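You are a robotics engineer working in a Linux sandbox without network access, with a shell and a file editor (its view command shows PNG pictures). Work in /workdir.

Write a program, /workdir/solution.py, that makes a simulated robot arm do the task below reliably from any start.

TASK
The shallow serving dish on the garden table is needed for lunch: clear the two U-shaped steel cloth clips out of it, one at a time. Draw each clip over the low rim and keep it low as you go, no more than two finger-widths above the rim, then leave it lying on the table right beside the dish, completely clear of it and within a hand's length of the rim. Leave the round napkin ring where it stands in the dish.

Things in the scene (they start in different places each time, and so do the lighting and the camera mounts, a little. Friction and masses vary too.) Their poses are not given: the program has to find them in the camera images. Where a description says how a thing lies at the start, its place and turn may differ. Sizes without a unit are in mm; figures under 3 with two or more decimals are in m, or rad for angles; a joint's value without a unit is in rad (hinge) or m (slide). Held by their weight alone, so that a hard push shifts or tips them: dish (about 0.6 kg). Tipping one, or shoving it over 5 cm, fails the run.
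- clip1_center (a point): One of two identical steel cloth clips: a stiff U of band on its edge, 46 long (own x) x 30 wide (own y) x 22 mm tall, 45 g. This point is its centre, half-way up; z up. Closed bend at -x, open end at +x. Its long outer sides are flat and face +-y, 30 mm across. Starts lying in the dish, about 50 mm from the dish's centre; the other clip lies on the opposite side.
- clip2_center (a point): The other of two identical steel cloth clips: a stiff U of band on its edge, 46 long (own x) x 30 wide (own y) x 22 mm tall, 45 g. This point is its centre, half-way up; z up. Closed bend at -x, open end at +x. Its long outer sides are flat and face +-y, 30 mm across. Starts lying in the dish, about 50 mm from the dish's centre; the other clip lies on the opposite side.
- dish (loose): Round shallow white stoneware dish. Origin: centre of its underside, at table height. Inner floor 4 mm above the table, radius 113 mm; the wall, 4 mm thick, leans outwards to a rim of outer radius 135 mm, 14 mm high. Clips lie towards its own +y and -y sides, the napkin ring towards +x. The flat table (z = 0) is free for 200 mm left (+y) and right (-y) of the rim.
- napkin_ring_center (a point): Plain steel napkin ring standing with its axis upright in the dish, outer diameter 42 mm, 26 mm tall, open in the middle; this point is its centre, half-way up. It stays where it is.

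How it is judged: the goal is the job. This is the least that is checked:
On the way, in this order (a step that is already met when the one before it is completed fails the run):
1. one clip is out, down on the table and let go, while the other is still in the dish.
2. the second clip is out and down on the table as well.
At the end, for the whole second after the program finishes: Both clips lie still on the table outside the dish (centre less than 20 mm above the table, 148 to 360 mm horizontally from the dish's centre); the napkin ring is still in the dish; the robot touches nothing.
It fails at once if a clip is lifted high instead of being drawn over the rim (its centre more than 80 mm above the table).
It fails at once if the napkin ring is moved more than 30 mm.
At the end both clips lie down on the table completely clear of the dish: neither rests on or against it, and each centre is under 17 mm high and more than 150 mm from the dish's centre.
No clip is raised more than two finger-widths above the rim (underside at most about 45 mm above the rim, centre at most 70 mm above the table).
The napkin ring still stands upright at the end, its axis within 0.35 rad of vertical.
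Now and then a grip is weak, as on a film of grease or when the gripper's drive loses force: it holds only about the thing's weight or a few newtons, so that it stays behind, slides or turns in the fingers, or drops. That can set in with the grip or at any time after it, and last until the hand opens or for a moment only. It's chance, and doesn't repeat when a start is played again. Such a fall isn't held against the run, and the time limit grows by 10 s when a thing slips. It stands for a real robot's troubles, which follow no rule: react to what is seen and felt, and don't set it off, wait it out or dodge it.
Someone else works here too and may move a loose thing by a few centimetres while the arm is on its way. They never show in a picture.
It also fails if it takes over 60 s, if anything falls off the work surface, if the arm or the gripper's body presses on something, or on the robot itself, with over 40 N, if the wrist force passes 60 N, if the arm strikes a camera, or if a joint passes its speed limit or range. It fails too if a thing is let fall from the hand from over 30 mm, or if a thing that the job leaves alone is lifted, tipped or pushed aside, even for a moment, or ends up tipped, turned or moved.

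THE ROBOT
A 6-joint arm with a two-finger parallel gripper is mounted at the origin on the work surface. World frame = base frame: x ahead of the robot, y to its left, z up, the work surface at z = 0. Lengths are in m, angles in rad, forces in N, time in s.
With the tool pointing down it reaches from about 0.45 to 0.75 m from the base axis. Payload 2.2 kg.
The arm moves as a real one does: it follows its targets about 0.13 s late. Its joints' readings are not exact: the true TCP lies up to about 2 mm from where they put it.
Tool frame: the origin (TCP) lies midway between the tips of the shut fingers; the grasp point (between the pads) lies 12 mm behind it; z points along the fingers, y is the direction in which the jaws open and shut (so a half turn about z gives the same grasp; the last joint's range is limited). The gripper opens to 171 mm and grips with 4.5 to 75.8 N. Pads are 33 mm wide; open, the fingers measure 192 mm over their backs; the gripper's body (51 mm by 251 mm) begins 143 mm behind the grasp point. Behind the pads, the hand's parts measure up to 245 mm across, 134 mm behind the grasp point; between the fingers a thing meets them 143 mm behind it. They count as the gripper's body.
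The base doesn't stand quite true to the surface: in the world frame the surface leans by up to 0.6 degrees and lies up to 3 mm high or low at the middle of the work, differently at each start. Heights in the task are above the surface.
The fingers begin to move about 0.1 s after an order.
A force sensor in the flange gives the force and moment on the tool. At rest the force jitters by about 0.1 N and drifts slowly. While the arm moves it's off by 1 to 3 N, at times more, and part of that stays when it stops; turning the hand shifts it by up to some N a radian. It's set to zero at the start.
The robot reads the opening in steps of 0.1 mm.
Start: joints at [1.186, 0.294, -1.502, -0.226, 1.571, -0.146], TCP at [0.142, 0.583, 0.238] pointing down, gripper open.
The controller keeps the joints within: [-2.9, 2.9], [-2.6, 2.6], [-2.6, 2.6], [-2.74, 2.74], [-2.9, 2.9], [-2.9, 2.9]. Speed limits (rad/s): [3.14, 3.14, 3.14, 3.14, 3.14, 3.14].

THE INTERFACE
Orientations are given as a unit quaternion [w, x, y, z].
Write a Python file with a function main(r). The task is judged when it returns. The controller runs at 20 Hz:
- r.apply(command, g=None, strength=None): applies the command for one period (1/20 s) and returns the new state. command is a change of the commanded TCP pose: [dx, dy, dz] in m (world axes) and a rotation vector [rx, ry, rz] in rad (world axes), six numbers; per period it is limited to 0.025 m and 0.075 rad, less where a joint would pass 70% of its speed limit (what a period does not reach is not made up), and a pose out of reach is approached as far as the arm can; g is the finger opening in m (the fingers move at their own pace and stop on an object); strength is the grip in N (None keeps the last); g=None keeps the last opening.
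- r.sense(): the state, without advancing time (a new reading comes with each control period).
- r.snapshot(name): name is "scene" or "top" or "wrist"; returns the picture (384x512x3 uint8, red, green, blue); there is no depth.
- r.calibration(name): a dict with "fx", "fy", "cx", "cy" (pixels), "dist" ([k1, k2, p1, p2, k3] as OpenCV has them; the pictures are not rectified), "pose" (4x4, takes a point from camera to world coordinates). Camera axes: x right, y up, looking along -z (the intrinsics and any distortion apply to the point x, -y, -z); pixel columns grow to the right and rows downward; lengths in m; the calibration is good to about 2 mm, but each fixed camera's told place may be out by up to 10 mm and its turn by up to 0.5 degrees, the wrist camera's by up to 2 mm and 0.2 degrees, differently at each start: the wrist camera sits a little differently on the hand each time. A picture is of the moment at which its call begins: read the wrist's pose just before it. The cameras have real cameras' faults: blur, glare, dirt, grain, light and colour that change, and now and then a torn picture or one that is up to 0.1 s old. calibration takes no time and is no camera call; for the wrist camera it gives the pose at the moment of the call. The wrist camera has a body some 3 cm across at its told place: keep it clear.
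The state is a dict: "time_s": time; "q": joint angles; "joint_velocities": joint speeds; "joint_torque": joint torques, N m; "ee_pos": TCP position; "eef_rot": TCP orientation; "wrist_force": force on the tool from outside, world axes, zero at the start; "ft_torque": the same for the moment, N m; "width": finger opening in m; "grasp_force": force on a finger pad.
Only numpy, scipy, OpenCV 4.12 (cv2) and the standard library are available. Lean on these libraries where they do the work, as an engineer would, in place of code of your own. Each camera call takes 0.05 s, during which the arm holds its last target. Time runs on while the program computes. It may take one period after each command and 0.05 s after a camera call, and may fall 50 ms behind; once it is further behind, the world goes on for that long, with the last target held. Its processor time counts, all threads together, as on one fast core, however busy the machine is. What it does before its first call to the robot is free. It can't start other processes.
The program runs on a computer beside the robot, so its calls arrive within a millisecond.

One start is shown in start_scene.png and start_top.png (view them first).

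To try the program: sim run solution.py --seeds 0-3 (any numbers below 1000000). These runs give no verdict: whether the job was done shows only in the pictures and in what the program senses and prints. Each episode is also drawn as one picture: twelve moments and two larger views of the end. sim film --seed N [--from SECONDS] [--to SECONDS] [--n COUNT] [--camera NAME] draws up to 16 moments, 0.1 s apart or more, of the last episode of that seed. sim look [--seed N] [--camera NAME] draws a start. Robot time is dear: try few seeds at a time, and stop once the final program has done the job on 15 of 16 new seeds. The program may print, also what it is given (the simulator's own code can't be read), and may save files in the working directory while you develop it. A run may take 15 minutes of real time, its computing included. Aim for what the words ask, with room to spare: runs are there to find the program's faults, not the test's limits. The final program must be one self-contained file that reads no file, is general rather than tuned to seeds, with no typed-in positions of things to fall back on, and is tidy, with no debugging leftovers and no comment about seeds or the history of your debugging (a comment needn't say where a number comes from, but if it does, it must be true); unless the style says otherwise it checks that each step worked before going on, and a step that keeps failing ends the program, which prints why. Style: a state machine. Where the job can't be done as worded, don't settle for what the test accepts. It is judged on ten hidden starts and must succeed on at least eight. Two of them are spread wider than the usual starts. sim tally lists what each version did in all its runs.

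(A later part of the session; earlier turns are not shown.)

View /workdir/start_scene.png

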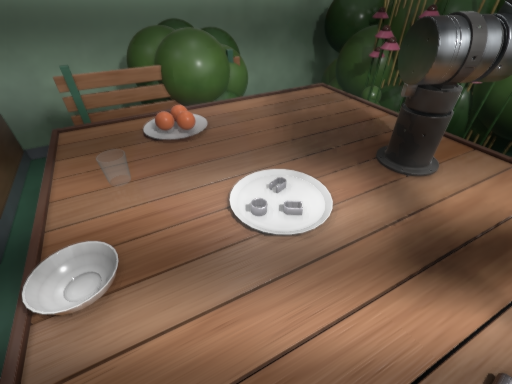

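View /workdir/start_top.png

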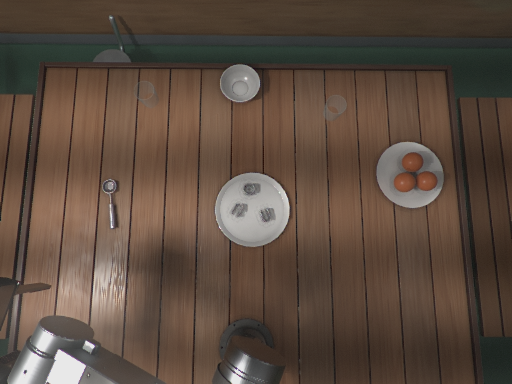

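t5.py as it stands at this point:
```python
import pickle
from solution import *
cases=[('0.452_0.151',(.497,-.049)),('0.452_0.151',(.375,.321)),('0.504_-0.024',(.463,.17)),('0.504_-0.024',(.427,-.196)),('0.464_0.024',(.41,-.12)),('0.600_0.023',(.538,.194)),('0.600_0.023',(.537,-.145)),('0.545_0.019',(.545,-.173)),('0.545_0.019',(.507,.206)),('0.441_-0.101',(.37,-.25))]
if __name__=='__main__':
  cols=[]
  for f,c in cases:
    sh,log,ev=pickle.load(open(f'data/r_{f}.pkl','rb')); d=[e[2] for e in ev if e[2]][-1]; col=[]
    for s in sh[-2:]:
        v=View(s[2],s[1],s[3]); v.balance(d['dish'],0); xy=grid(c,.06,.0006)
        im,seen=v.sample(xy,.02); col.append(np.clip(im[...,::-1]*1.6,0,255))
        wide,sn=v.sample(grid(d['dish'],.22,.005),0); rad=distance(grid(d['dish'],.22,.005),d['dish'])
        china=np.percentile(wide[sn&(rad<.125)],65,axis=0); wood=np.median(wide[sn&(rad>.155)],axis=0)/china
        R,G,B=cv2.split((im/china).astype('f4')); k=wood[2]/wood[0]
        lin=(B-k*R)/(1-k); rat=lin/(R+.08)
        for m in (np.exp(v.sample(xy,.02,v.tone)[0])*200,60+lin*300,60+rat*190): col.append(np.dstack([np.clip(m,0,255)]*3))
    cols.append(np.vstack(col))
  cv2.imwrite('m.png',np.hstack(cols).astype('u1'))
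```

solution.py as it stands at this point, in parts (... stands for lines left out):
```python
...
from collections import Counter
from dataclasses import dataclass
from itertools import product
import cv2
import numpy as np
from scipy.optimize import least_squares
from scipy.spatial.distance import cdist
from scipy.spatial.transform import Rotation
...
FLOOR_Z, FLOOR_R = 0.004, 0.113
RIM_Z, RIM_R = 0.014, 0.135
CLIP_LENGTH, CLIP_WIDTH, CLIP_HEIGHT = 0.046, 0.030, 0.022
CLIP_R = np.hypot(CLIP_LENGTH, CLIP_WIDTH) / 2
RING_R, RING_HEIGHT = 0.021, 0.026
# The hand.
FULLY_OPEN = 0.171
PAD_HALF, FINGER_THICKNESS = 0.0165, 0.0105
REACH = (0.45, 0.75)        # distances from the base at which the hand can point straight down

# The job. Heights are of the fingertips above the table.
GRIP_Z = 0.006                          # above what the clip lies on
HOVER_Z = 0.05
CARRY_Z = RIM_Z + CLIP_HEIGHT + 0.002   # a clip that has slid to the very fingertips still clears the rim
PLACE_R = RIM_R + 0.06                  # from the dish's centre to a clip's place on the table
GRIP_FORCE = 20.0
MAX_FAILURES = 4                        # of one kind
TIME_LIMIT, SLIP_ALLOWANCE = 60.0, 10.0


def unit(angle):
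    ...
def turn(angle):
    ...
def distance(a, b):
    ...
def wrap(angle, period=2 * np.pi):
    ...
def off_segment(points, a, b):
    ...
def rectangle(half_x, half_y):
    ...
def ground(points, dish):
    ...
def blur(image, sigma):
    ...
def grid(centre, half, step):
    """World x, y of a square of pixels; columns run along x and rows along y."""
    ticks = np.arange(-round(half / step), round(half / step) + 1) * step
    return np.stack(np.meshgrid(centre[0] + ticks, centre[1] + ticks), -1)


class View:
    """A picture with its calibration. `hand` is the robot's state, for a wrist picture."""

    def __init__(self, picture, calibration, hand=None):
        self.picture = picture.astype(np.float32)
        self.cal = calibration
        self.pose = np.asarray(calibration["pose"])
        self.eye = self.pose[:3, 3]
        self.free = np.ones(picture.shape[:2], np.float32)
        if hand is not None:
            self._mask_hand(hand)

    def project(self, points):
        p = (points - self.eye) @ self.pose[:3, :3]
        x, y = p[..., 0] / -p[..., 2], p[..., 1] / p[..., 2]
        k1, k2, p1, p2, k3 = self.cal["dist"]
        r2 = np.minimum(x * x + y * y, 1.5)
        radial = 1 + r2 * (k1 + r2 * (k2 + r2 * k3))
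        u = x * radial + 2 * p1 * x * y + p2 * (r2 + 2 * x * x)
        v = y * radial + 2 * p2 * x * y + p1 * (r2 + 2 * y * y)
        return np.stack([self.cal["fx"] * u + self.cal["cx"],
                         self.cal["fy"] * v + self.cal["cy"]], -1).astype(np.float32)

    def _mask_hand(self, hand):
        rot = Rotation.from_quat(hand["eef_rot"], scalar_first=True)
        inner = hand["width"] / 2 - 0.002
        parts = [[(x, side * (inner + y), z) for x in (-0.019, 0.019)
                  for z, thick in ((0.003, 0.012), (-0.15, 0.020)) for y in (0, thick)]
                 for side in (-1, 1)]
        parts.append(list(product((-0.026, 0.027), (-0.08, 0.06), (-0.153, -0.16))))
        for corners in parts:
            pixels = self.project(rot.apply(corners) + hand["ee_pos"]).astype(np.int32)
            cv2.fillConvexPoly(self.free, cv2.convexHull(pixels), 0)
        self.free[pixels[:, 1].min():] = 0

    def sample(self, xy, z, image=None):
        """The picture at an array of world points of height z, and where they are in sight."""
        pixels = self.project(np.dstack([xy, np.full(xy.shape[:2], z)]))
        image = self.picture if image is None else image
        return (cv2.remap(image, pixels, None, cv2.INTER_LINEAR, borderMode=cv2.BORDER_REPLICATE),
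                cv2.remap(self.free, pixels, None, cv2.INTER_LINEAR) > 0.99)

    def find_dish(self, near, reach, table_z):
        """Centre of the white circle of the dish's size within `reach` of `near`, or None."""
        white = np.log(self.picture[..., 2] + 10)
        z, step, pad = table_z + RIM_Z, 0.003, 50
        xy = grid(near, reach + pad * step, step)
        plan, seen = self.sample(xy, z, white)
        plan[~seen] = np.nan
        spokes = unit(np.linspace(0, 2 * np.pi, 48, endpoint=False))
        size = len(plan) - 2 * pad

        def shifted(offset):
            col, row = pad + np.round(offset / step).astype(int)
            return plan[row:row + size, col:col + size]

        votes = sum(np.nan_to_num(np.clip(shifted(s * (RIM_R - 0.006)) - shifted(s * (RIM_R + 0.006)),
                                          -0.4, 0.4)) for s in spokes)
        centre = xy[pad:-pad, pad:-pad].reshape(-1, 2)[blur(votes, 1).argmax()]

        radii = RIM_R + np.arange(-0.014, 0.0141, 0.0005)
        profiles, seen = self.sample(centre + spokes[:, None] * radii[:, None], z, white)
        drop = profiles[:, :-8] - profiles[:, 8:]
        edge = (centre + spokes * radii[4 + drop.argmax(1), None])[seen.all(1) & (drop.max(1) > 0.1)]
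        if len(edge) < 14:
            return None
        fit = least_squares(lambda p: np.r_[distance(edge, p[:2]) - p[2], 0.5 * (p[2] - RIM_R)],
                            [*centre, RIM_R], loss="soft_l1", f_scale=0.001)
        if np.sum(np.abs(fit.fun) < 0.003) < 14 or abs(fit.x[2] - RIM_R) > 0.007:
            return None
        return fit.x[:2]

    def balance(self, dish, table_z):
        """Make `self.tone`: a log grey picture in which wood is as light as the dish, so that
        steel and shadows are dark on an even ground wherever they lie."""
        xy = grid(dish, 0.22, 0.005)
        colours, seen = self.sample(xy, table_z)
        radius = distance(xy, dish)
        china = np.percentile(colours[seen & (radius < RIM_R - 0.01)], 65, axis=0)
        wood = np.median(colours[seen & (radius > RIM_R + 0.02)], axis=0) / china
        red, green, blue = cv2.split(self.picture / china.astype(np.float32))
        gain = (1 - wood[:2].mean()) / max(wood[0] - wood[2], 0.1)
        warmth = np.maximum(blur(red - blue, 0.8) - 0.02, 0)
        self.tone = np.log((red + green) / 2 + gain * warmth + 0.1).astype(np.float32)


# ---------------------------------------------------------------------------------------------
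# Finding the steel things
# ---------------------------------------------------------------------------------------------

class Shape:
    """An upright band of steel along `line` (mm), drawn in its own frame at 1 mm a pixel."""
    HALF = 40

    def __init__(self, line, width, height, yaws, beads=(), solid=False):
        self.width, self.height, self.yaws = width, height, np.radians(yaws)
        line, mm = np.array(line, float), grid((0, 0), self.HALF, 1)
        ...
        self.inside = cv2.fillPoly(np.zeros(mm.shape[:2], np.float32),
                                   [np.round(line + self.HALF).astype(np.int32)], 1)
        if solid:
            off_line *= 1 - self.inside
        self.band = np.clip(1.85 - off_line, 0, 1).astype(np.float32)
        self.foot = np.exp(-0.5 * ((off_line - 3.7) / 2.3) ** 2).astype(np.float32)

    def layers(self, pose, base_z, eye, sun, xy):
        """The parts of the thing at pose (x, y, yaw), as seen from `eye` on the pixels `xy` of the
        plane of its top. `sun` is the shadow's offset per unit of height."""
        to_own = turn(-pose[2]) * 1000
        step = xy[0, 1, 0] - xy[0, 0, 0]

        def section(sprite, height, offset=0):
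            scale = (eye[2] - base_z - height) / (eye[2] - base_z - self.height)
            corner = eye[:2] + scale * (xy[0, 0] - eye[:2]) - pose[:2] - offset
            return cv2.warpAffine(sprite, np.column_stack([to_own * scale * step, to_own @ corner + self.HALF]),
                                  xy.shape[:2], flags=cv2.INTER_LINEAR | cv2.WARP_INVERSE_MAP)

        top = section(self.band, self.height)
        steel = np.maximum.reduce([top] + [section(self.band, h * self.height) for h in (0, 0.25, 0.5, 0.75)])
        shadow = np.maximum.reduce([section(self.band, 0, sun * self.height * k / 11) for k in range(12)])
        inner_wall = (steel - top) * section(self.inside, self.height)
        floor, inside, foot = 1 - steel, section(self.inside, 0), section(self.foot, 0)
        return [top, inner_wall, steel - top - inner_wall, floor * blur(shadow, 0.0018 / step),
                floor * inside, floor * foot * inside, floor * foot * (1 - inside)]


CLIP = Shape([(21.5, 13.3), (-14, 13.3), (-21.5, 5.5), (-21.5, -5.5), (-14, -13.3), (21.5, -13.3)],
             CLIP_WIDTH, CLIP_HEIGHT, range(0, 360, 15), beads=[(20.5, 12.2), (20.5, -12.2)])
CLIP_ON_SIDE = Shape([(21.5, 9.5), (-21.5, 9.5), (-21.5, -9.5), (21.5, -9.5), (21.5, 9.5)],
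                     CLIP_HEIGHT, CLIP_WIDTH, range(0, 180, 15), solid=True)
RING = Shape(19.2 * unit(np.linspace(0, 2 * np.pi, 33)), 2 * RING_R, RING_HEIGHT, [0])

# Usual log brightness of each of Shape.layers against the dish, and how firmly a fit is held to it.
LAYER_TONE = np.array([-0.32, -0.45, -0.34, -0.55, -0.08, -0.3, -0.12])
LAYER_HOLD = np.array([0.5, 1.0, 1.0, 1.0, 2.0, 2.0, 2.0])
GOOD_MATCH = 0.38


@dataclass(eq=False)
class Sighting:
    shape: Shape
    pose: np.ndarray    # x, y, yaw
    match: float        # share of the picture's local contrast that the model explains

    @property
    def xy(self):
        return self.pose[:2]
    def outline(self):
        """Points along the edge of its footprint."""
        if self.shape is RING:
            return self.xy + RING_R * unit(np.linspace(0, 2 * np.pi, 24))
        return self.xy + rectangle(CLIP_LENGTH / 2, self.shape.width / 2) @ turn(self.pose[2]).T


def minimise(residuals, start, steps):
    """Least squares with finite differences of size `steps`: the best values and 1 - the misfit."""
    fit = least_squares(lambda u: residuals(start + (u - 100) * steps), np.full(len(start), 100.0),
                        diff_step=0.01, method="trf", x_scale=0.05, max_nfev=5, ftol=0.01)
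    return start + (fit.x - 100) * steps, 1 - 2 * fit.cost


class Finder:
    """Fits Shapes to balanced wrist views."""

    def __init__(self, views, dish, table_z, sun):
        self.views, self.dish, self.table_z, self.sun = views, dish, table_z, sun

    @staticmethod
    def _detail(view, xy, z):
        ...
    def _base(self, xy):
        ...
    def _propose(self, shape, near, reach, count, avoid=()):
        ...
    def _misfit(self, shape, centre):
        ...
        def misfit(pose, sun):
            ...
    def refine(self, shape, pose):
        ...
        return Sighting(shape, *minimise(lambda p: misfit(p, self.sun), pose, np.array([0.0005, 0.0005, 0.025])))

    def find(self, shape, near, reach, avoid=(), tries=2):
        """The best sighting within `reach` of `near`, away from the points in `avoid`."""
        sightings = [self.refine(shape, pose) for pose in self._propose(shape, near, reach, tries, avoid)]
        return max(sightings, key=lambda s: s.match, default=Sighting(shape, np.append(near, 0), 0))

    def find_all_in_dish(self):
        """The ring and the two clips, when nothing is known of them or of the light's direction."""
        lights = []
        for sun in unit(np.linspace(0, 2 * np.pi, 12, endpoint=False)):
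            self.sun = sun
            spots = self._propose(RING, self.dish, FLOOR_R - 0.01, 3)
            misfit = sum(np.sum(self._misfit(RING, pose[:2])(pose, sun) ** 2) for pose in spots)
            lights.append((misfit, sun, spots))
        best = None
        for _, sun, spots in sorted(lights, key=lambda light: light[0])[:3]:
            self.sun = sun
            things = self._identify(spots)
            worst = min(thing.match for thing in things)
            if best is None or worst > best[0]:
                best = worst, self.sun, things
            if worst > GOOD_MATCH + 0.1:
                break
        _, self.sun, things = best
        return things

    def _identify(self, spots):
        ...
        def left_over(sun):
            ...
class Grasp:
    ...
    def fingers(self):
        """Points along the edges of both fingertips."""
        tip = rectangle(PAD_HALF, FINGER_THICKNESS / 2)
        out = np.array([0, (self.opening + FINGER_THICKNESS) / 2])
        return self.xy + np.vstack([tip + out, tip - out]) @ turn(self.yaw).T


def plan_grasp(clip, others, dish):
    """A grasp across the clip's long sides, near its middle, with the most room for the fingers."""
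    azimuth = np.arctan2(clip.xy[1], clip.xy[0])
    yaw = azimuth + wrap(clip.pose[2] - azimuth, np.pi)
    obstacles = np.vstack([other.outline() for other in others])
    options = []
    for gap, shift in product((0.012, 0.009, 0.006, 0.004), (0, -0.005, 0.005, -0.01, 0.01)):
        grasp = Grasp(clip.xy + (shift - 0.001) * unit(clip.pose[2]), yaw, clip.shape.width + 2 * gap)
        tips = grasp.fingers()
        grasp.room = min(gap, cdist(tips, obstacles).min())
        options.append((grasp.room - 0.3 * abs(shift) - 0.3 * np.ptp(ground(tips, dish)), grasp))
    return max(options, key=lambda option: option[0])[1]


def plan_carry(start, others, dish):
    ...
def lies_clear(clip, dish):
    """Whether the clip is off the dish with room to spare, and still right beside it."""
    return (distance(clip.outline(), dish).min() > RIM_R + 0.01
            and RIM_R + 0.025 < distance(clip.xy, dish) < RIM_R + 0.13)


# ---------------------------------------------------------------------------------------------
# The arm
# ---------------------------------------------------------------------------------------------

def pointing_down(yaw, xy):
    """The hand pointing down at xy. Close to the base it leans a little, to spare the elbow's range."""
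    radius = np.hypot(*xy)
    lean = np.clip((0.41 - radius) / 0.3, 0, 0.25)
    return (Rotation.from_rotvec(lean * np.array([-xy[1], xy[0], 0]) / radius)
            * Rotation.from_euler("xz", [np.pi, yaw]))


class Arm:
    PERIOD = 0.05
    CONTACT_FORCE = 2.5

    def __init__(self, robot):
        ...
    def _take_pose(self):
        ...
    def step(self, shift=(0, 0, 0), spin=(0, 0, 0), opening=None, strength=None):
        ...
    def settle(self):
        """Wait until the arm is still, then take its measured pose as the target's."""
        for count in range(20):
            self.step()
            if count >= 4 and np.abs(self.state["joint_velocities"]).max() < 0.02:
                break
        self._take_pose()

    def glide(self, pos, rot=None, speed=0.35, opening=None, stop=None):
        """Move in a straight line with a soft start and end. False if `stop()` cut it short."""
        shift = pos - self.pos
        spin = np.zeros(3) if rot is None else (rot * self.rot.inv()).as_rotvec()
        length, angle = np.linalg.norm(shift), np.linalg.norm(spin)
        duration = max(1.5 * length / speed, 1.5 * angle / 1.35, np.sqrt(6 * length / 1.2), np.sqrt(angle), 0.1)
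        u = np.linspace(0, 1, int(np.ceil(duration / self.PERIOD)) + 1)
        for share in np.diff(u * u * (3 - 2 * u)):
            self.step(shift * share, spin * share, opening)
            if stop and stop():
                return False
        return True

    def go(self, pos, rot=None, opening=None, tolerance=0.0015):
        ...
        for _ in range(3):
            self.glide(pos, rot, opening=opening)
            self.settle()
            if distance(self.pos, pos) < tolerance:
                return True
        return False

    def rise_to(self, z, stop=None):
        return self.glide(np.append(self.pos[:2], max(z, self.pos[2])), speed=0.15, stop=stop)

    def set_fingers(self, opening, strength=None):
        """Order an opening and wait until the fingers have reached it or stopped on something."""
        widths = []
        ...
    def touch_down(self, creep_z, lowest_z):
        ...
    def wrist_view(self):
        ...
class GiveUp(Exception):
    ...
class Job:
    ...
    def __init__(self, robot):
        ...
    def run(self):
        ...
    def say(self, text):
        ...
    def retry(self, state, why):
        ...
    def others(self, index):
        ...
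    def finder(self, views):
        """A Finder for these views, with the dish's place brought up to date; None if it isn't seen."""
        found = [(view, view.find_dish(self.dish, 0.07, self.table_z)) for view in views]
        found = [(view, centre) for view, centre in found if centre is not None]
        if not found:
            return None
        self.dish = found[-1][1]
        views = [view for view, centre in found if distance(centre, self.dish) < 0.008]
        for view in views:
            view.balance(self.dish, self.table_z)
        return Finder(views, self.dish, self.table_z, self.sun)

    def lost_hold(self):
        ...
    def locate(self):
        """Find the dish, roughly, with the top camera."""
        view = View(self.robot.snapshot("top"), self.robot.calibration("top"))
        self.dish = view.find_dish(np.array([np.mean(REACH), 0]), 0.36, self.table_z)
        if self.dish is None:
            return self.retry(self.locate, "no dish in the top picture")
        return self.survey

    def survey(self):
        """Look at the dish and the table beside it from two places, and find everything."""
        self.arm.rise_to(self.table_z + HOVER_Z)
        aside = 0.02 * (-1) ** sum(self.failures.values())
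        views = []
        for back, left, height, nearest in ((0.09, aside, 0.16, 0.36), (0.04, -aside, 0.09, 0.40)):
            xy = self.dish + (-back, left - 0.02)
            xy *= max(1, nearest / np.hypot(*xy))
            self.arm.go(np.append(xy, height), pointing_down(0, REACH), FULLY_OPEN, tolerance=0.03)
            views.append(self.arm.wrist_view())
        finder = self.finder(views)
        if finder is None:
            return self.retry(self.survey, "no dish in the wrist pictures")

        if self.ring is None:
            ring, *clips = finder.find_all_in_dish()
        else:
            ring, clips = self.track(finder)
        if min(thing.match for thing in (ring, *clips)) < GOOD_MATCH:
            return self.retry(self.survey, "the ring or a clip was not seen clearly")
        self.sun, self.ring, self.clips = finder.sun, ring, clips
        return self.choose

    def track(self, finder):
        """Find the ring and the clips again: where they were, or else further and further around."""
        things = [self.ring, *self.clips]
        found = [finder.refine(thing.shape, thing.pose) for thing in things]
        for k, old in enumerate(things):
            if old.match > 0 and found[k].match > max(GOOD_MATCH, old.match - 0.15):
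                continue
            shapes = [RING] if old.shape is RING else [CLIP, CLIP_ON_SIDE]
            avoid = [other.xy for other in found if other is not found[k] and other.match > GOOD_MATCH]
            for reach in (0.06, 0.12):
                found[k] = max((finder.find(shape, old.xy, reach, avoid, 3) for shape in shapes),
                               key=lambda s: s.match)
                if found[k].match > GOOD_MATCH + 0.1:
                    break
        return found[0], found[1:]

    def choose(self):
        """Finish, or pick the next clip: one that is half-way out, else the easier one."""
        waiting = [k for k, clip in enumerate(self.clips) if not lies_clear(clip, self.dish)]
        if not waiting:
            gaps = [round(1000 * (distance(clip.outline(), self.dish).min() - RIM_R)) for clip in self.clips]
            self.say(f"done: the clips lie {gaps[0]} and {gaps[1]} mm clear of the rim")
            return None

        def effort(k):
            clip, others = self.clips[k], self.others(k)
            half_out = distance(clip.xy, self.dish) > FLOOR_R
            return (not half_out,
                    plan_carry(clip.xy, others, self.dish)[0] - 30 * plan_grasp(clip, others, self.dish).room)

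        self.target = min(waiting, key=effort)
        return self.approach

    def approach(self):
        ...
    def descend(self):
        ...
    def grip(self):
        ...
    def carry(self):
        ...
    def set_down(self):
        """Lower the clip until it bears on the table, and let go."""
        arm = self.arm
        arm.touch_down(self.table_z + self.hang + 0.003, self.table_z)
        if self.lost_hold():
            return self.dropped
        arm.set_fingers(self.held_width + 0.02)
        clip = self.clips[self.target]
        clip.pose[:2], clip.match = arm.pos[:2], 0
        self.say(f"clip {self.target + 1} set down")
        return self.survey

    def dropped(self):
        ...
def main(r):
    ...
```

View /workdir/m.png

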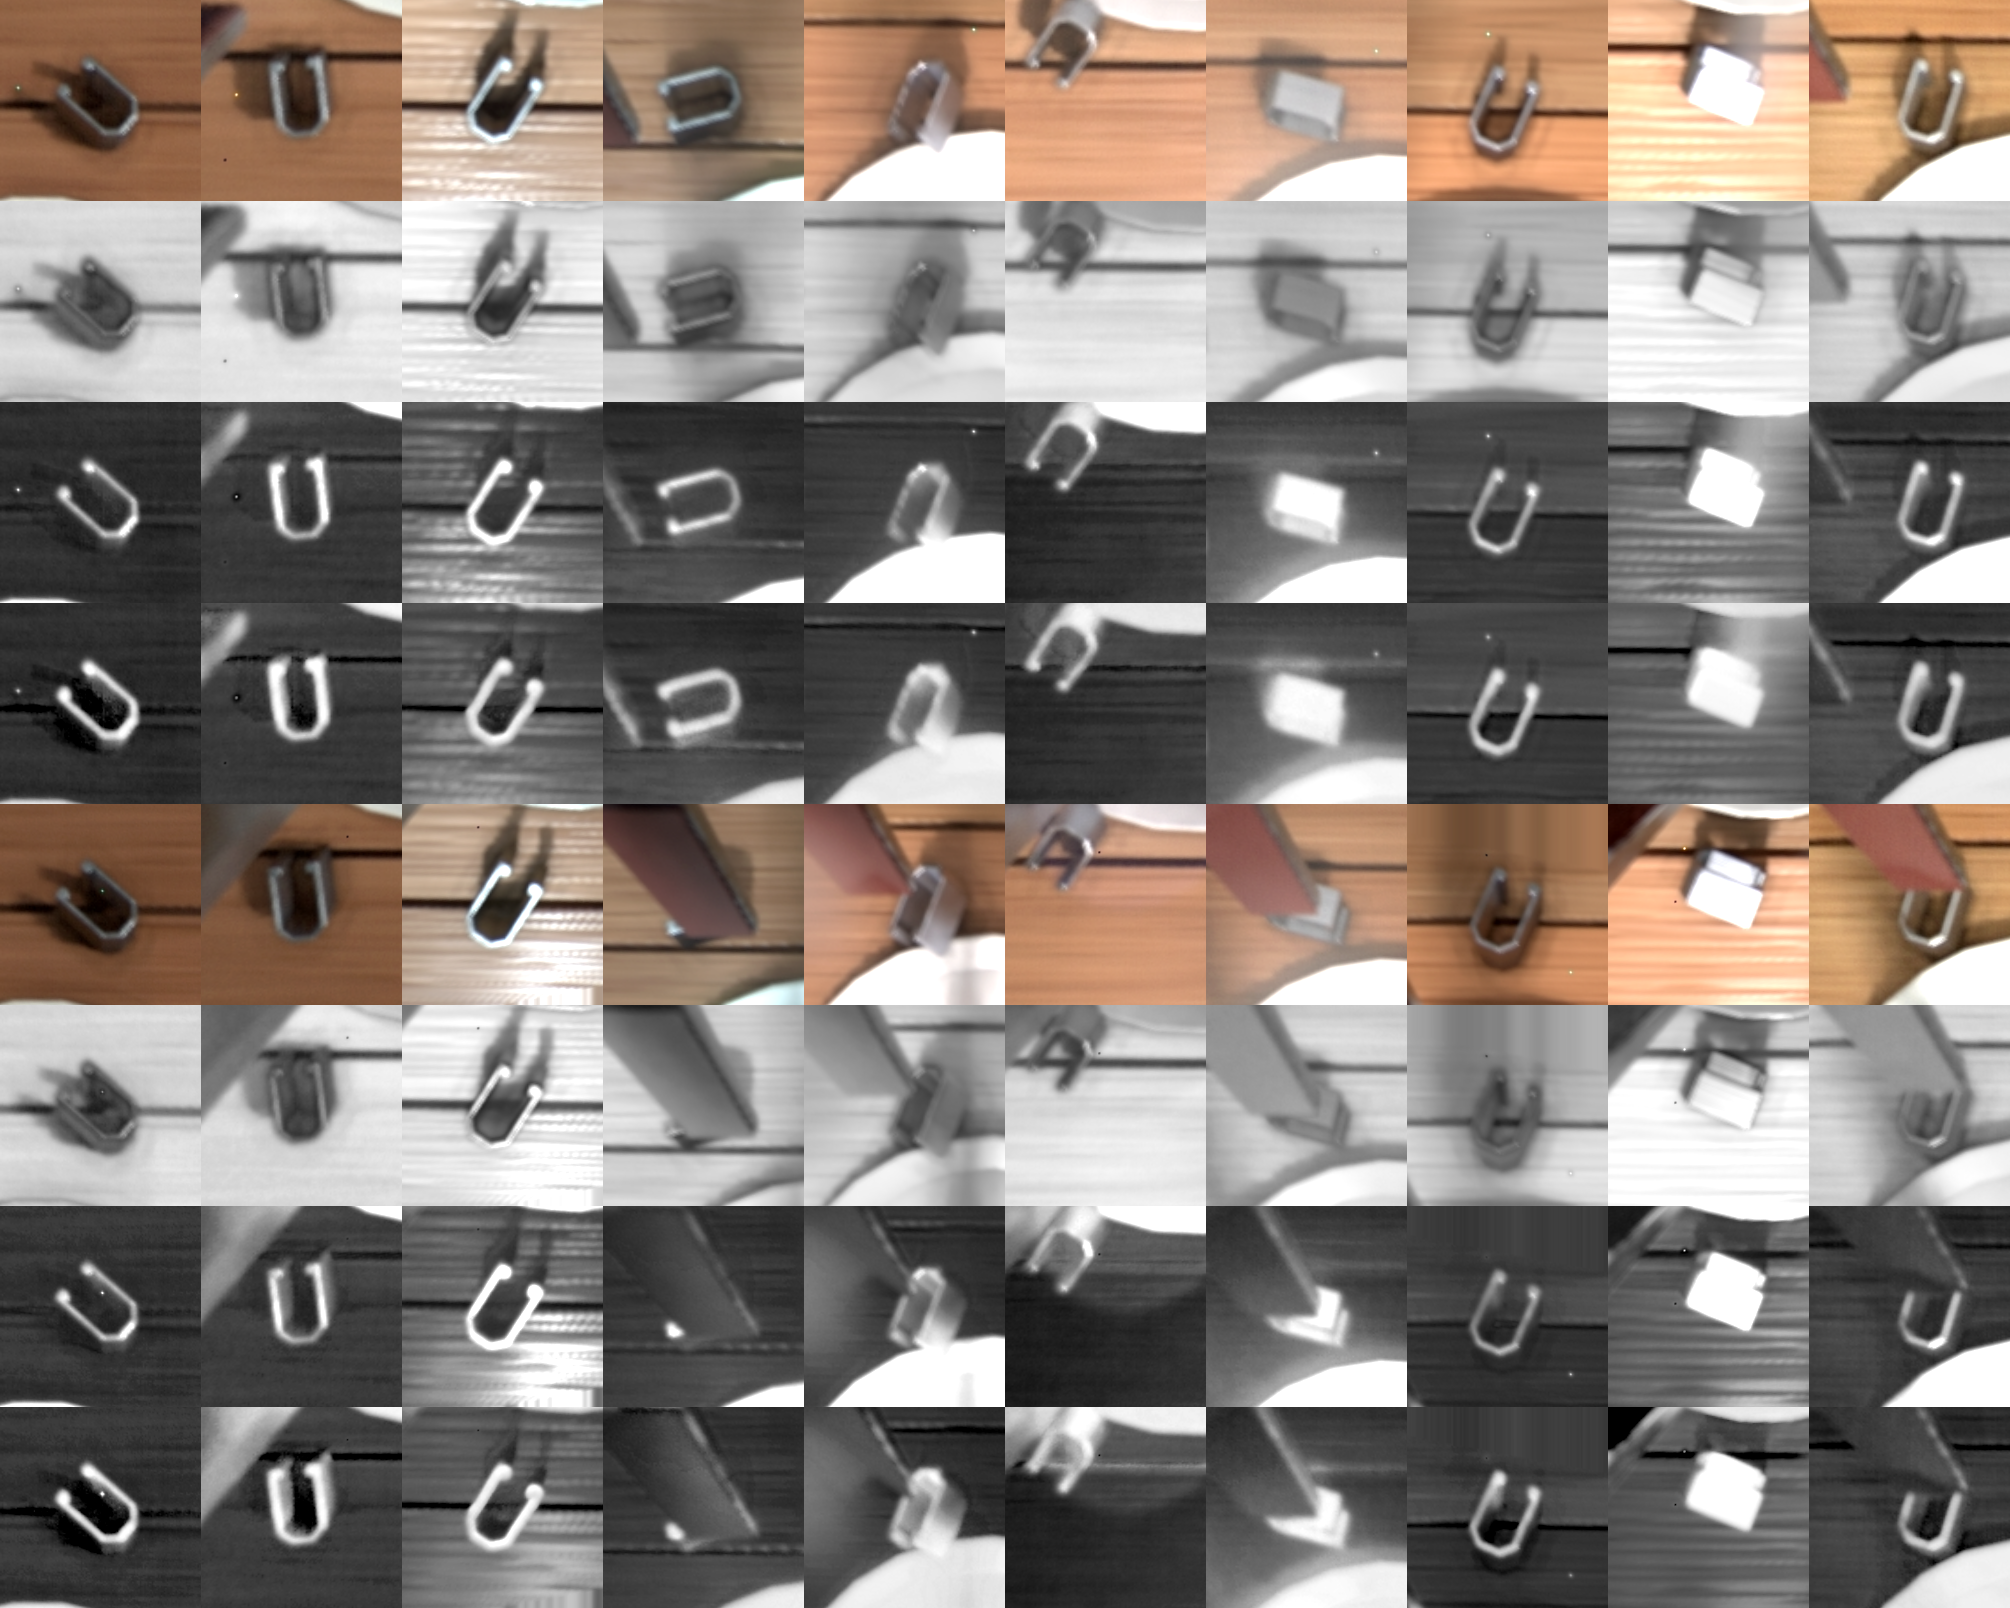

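```bash
cd /workdir; python3 - <<'E'
s=open('solution.py').read()
def rep(a,b):
    global s
    assert s.count(a)==1,a
    s=s.replace(a,b)
def between(a,b,new):
    global s
    i=s.index(a); j=s.index(b,i); s=s[:i]+new+s[j:]
between('    def balance(self','\n\n# ----','''    def make_maps(self, dish, table_z):
        """Make two one-channel pictures. In "shade", steel and shadows are dark on an even ground,
        wood being lifted to the dish's brightness. In "grey", steel is bright and wood is dark,
        whether it is in shadow or not."""
        xy = grid(dish, 0.22, 0.005)
        colours, seen = self.sample(xy, table_z)
        radius = distance(xy, dish)
        china = np.percentile(colours[seen & (radius < RIM_R - 0.005)], 65, axis=0)
        wood = np.median(colours[seen & (radius > RIM_R + 0.02)], axis=0) / china
        red, green, blue = cv2.split(self.picture / china.astype(np.float32))
        gain = (1 - wood[:2].mean()) / max(wood[0] - wood[2], 0.1)
        warmth = np.maximum(blur(red - blue, 0.8) - 0.02, 0)
        wood_blue = min(wood[2] / wood[0], 0.8)
        self.maps = {"shade": np.log((red + green) / 2 + gain * warmth + 0.1).astype(np.float32),
                     "grey": ((blue - wood_blue * red) / (1 - wood_blue) / (red + 0.08)).astype(np.float32)}
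''')
rep('''        self.free = np.ones(picture.shape[:2], np.float32)
''','''        self.maps = {}
        self.free = np.ones(picture.shape[:2], np.float32)     # 0 where the hand is in the way
''')
between('    """An upright band of steel along','    def layers','''    """Upright walls of steel along `lines` (mm), drawn in their own frame at 1 mm a pixel."""
    HALF = 40

    def __init__(self, lines, size, yaws, beads=(), solid=False):
        self.length, self.width, self.height = size
        self.yaws = np.radians(yaws)
        lines, mm = [np.array(line, float) for line in lines], grid((0, 0), self.HALF, 1)
        off_line = np.min([off_segment(mm, a, b) for line in lines for a, b in zip(line, line[1:])]
                          + [np.maximum(distance(mm, bead) - 1.3, 0) for bead in beads], axis=0)
        self.inside = cv2.fillPoly(np.zeros(mm.shape[:2], np.float32),
                                   [np.round(np.vstack(lines) + self.HALF).astype(np.int32)], 1)
        if solid:
            off_line *= 1 - self.inside
        self.band = np.clip(1.85 - off_line, 0, 1).astype(np.float32)
        self.foot = np.exp(-0.5 * ((off_line - 3.7) / 2.3) ** 2).astype(np.float32)

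''')
between('CLIP = Shape(','\n\n@dataclass(eq','''RING = Shape([19.2 * unit(np.linspace(0, 2 * np.pi, 33))], (2 * RING_R, 2 * RING_R, RING_HEIGHT), [0])
CLIP = Shape([[(21.5, 13.3), (-14, 13.3), (-21.5, 5.5), (-21.5, -5.5), (-14, -13.3), (21.5, -13.3)]],
             (CLIP_LENGTH, CLIP_WIDTH, CLIP_HEIGHT), range(0, 360, 15), beads=[(20.5, 12.2), (20.5, -12.2)])
# How a clip may come to rest after a fall.
CLIP_ON_SIDE = Shape([[(21.5, 9.5), (-21.5, 9.5), (-21.5, -9.5), (21.5, -9.5), (21.5, 9.5)]],
                     (CLIP_LENGTH, CLIP_HEIGHT, CLIP_WIDTH), range(0, 180, 15), solid=True)
CLIP_ON_END = Shape([[(9.5, 13.3), (-9.5, 13.3)], [(-9.5, -13.3), (9.5, -13.3)]],
                    (CLIP_HEIGHT, CLIP_WIDTH, CLIP_LENGTH), range(0, 180, 15))

# For each map of a View: the usual brightness of each of Shape.layers against the ground,
# and how firmly a fit is held to it.
LOOKS = {"shade": (np.array([-0.32, -0.45, -0.34, -0.55, -0.08, -0.3, -0.12]), np.array([0.5, 1, 1, 1, 2, 2, 2])),
         "grey": (np.array([1.0, 0.4, 0.4, 0, 0, 0, 0]), np.array([1, 1, 1, 4, 1, 4, 4]))}
GOOD_MATCH, SURE_MATCH = 0.38, 0.52
''')
rep("rectangle(CLIP_LENGTH / 2, self.shape.width / 2)","rectangle(self.shape.length / 2, self.shape.width / 2)")
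between('    """Fits Shapes to balanced','    def find_all_in_dish','''    """Fits Shapes to wrist views: by their shade in the dish, by their greyness on the table."""

    def __init__(self, views, dish, table_z, sun):
        self.views, self.dish, self.table_z, self.sun = views, dish, table_z, sun

    def _looks(self, near, reach):
        """The maps in which a thing within `reach` of `near` can show."""
        radius = distance(near, self.dish)
        return ["shade"] * bool(radius - reach < RIM_R) + ["grey"] * bool(radius + reach > RIM_R)

    def _base(self, xy):
        return self.table_z + min(ground(xy, self.dish), FLOOR_Z)

    def _detail(self, view, look, xy, z):
        """A map on a level plane without its slow changes, and where it is of use."""
        values, seen = view.sample(xy, z, view.maps[look])
        if look == "grey":
            scale = (view.eye[2] - self.table_z - RIM_Z) / (view.eye[2] - z)
            seen &= distance(view.eye[:2] + scale * (xy - view.eye[:2]), self.dish) > RIM_R + 0.003
        seen, sigma = seen.astype(np.float32), 0.006 / (xy[0, 1, 0] - xy[0, 0, 0])
        return (values - blur(values * seen, sigma) / (blur(seen, sigma) + 1e-3)) * seen, seen

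    def _propose(self, shape, look, near, reach, count, avoid=()):
        """The best few poses within `reach` of `near`, by template matching."""
        step, half = 0.002, 0.046
        base = self._base(near)
        xy, stamp = grid(near, reach + half, step), grid(near, half, step)
        core = (slice(len(stamp) // 2, -(len(stamp) // 2)),) * 2
        places = xy[core]
        scores = np.zeros((len(shape.yaws),) + places.shape[:2], np.float32)
        for view in self.views:
            detail, _ = self._detail(view, look, xy, base + shape.height)
            energy = np.sqrt(blur(detail ** 2, 0.02 / step)[core] + 0.003)
            for score, yaw in zip(scores, shape.yaws):
                layers = shape.layers(np.append(near, yaw), base, view.eye, self.sun, stamp)
                model = blur(np.tensordot(LOOKS[look][0], layers, 1).astype(np.float32), 0.7)
                model -= blur(model, 0.006 / step)
                score += cv2.matchTemplate(detail, model / np.linalg.norm(model), cv2.TM_CCORR) / energy
        in_dish = distance(places, self.dish) < RIM_R
        scores[:, (distance(places, near) > reach) | (in_dish != (look == "shade"))] = -np.inf
        for other in avoid:
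            scores[:, distance(places, other) < CLIP_R] = -np.inf
        found = []
        while len(found) < count and np.isfinite(scores.max()):
            k, row, col = np.unravel_index(scores.argmax(), scores.shape)
            found.append(np.append(places[row, col], shape.yaws[k]))
            alike = np.abs(wrap(shape.yaws - shape.yaws[k])) < 0.6
            scores[alike[:, None, None] & (distance(places, places[row, col]) < shape.width * 0.9)] = -np.inf
        return found

    def _misfit(self, shape, centre):
        """A function of (pose, sun): what the model leaves unexplained around `centre`."""
        step, half, noise = 0.0015, 0.048, 1.5
        look = self._looks(centre, 1e-6)[0]
        usual, hold = LOOKS[look]
        base, xy = self._base(centre), grid(centre, half, step)
        radius = distance(xy, centre)
        window = np.clip((half - radius) / 0.02, 0, 1).astype(np.float32)
        patches = []
        for view in self.views:
            detail, seen = self._detail(view, look, xy, base + shape.height)
            if view.sample(xy, base + shape.height)[1][radius < 0.022].mean() > 0.75:
                patches.append((view, window * seen, (detail * window).ravel()))

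        def misfit(pose, sun):
            parts = [] if patches else [np.ones(1)]
            for view, weight, detail in patches:
                layers = np.dstack(shape.layers(pose, base, view.eye, sun, xy))
                layers = blur(layers, 0.8) - cv2.blur(cv2.blur(layers, (9, 9)), (11, 11))
                basis = (layers * weight[..., None]).reshape(len(detail), -1)
                tones = np.linalg.solve(basis.T @ basis + np.diag(hold ** 2), basis.T @ detail + hold ** 2 * usual)
                left = np.concatenate([detail - basis @ tones, hold * (tones - usual), [noise ** 0.5]])
                parts.append(left / np.sqrt((detail @ detail + noise) * len(patches)))
            return np.concatenate(parts)

        return misfit

    def refine(self, shape, pose):
        misfit = self._misfit(shape, pose[:2])
        return Sighting(shape, *minimise(lambda p: misfit(p, self.sun), pose, np.array([0.0005, 0.0005, 0.025])))

    def find(self, shape, near, reach, avoid=(), tries=2):
        """The best sighting within `reach` of `near`, away from the points in `avoid`."""
        sightings = [self.refine(shape, pose) for look in self._looks(near, reach)
                     for pose in self._propose(shape, look, near, reach, tries, avoid)]
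        return max(sightings, key=lambda s: s.match, default=Sighting(shape, np.append(near, 0), 0))

''')
rep("self._propose(RING, self.dish,",'self._propose(RING, "shade", self.dish,')
rep("if worst > GOOD_MATCH + 0.1:","if worst > SURE_MATCH:")
rep("view.balance(","view.make_maps(")
rep("look = self._looks(centre, 1e-6)[0]","look = self._looks(centre, 0)[0]"); rep("radius + reach > RIM_R","radius + reach >= RIM_R")
rep('''def pointing_down(yaw, xy):
    """The hand pointing down at xy. Close to the base it leans a little, to spare the elbow's range."""
    radius = np.hypot(*xy)
    lean = np.clip((0.41 - radius) / 0.3, 0, 0.25)
    return (Rotation.from_rotvec(lean * np.array([-xy[1], xy[0], 0]) / radius)
            * Rotation.from_euler("xz", [np.pi, yaw]))
''','''def pointing_down(yaw, xy=None):
    """The hand pointing down. To work at an xy close to the base it leans a little,
    which spares the elbow's range."""
    down = Rotation.from_euler("xz", [np.pi, yaw])
    if xy is None:
        return down
    radius = np.hypot(*xy)
    lean = np.clip((0.41 - radius) / 0.3, 0, 0.25)
    return Rotation.from_rotvec(lean * np.array([-xy[1], xy[0], 0]) / radius) * down
''')
between('    def glide(self','    def rise_to','''    def glide(self, pos, rot=None, speed=0.35, opening=None, stop=None, bow=(0, 0, 0)):
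        """Move with a soft start and end, half-way passing `bow` off the straight line.
        False if `stop()` cut the move short."""
        shift = pos - self.pos
        spin = np.zeros(3) if rot is None else (rot * self.rot.inv()).as_rotvec()
        length, angle = np.linalg.norm(shift), np.linalg.norm(spin)
        duration = max(1.5 * length / speed, 1.5 * angle / 1.35, np.sqrt(6 * length / 1.2), np.sqrt(angle), 0.1)
        u = np.linspace(0, 1, int(np.ceil(duration / self.PERIOD)) + 1)
        done = u * u * (3 - 2 * u)
        for share, swell in zip(np.diff(done), np.diff(4 * done * (1 - done))):
            self.step(shift * share + np.multiply(bow, swell), spin * share, opening)
            if stop and stop():
                return False
        return True

    def go(self, pos, rot=None, opening=None, tolerance=0.0015):
        """Move there, curving around the base, and come to rest. False if the arm could not get there."""
        for _ in range(3):
            middle = (pos + self.pos)[:2] / 2
            outward = (np.hypot(*pos[:2]) + np.hypot(*self.pos[:2])) / 2 / np.hypot(*middle) - 1
            self.glide(pos, rot, speed=0.45, opening=opening, bow=np.append(outward * middle, 0))
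            self.settle()
            if distance(self.pos, pos) < tolerance:
                return True
        return False

''')
between('    def survey(self):','        finder = self.finder(views)','''    def survey(self):
        """Find everything from two views: a wide one, and a close one of the clip last handled."""
        self.arm.rise_to(self.table_z + HOVER_Z)
        aside = 0.015 * (-1) ** sum(self.failures.values())
        focus = self.dish if self.target is None else 0.75 * self.clips[self.target].xy + 0.25 * self.dish
        stands = [(focus + (-0.045, -0.02 - aside), 0.09, 0.40), (self.dish + (-0.085, -0.02 + aside), 0.16, 0.36)]
        views = []
        for xy, height, nearest in stands if self.arm.pos[2] < 0.12 else stands[::-1]:
            xy = xy * max(1, nearest / np.hypot(*xy))
            self.arm.go(np.append(xy, height), pointing_down(0), FULLY_OPEN, tolerance=0.03)
            views.append(self.arm.wrist_view())
''')
between('            if old.match > 0 and found','        return found[0], found[1:]','''            if old.match > 0 and found[k].match > np.clip(old.match - 0.1, GOOD_MATCH, SURE_MATCH):
                continue
            shapes = [RING] if old.shape is RING else [CLIP, CLIP_ON_SIDE, CLIP_ON_END]
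            avoid = [other.xy for other in found if other is not found[k] and other.match > GOOD_MATCH]
            for reach in (0.06, 0.12):
                found[k] = max([found[k]] + [finder.find(shape, old.xy, reach, avoid) for shape in shapes],
                               key=lambda s: s.match)
                if found[k].match > GOOD_MATCH:
                    break
''')
rep('''    return (distance(clip.outline(), dish).min() > RIM_R + 0.01
''','''    return (clip.shape is not CLIP_ON_END and distance(clip.outline(), dish).min() > RIM_R + 0.01
''')
rep('"""Whether the clip is off the dish with','"""Whether the clip lies down, off the dish with')
rep('''        return self.approach

''','''        return self.topple if self.clips[self.target].shape is CLIP_ON_END else self.approach

    def topple(self):
        """Lay over a clip that has landed on its end, with the back of the shut fingers."""
        arm, clip = self.arm, self.clips[self.target]
        way = clip.xy - self.dish
        if np.hypot(*way) < FLOOR_R:
            way = plan_carry(clip.xy, self.others(self.target), self.dish)[1][0] - clip.xy
        heading = np.arctan2(way[1], way[0])
        start, end = clip.xy - 0.045 * unit(heading), clip.xy + 0.02 * unit(heading)
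        yaw = facing_out(heading + np.pi / 2, start)
        if arm.go(np.append(start, self.table_z + HOVER_Z + 0.01), pointing_down(yaw, start), 0.0, tolerance=0.004):
            arm.set_fingers(0.0)
            if arm.touch_down(0, self.table_z + RING_HEIGHT + 2 * FLOOR_Z) is None:
                arm.glide(np.append(end, arm.pos[2]), speed=0.08)
                clip.pose[:2] = end
        clip.match = 0
        return self.retry(self.survey, f"clip {self.target + 1} stood on end")

''')
rep('''    azimuth = np.arctan2(clip.xy[1], clip.xy[0])
    yaw = azimuth + wrap(clip.pose[2] - azimuth, np.pi)
''','''    yaw = facing_out(clip.pose[2], clip.xy)
''')
rep('''def plan_grasp(''','''def facing_out(yaw, xy):
    """Of yaw and its half turn, the one that keeps the camera away from the arm."""
    azimuth = np.arctan2(xy[1], xy[0])
    return azimuth + wrap(yaw - azimuth, np.pi)


def plan_grasp(''')
rep('''        clip = self.clips[self.target]
        clip.pose[:2], clip.match = arm.pos[:2], 0
        self.say''','''        self.clips[self.target].pose[:2] = arm.pos[:2]
        self.say''')
rep("HOVER_Z = 0.05\n","HOVER_Z = 0.055\n")
open('solution.py','w').write(s)
E
sed -i 's/v.balance/v.make_maps/; s/v\.tone/v.maps["shade"]/' t4.py t5.py show.py
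cat > t6.py <<'E'
import pickle,time
from solution import *
from t5 import cases
np.set_printoptions(precision=3,suppress=True,linewidth=200)
for f,c in cases:
    sh,log,ev=pickle.load(open(f'data/r_{f}.pkl','rb')); d=[e[2] for e in ev if e[2]][-1]
    V=[View(s[2],s[1],s[3]) for s in sh[-2:]]
    for v in V: v.make_maps(d['dish'],d['tz'])
    F=Finder(V,d['dish'],d['tz'],d['sun']); t=time.time(); c=np.array(c)
    S=[F.find(s,c,.06) for s in (CLIP,CLIP_ON_SIDE,CLIP_ON_END)]; t=time.time()-t
    b=max(S,key=lambda s:s.match); av=[b.xy]+[x[1][:2] for x in d['things']]; av=[a+o for a in av for o in .025*unit(np.arange(6))]+av
    print(f,*['%s %.2f'%(s.pose,s.match) for s in S],'t %.2f'%t,'junk',[round(float(F.find(s,c,.12,av).match),2) for s in (CLIP,CLIP_ON_SIDE,CLIP_ON_END)])
E
OMP_NUM_THREADS=1 python3 t6.py
```

```text
0.452_0.151 [ 0.497 -0.047  3.882] 0.76 [ 0.496 -0.05   0.718] 0.39 [ 0.499 -0.03   0.778] 0.17 t 0.84 junk [0.22, 0.13, 0.14]
0.452_0.151 [0.374 0.319 4.573] 0.70 [0.396 0.309 1.414] 0.15 [0.373 0.331 1.586] 0.33 t 0.64 junk [0.29, 0.13, 0.07]
0.504_-0.024 [0.463 0.169 5.285] 0.61 [0.483 0.172 2.08 ] 0.09 [0.469 0.159 2.252] 0.28 t 0.87 junk [0.13, 0.15, 0.07]
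0.504_-0.024 [ 0.426 -0.196  2.892] 0.71 [ 0.425 -0.197  2.865] 0.39 [ 0.422 -0.18   2.873] 0.31 t 0.85 junk [0.23, 0.21, 0.15]
0.464_0.024 [ 0.421 -0.119  1.929] 0.46 [ 0.419 -0.116  1.995] 0.45 [ 0.428 -0.111  2.925] 0.18 t 0.87 junk [0.21, 0.15, 0.0]
0.600_0.023 [0.512 0.164 2.182] 0.53 [0.504 0.164 0.532] 0.10 [0.518 0.155 2.39 ] 0.30 t 0.72 junk [-0.06, -0.01, 0.0]
0.600_0.023 [ 0.535 -0.143  0.251] 0.51 [ 0.536 -0.143  0.263] 0.60 [ 0.549 -0.127  0.251] 0.21 t 0.84 junk [0.24, 0.24, 0.1]
0.545_0.019 [ 0.542 -0.165  5.146] 0.68 [ 0.525 -0.125  2.036] 0.06 [ 0.547 -0.181  2.113] 0.42 t 0.86 junk [0.26, 0.24, 0.18]
0.545_0.019 [0.518 0.199 3.613] 0.51 [0.517 0.196 0.388] 0.54 [0.516 0.179 0.505] 0.12 t 1.05 junk [0.06, 0.12, 0.12]
0.441_-0.101 [ 0.381 -0.249  5.023] 0.75 [ 0.383 -0.251  1.934] 0.45 [ 0.387 -0.232  2.067] 0.24 t 1.07 junk [0.22, 0.17, 0.12]
```

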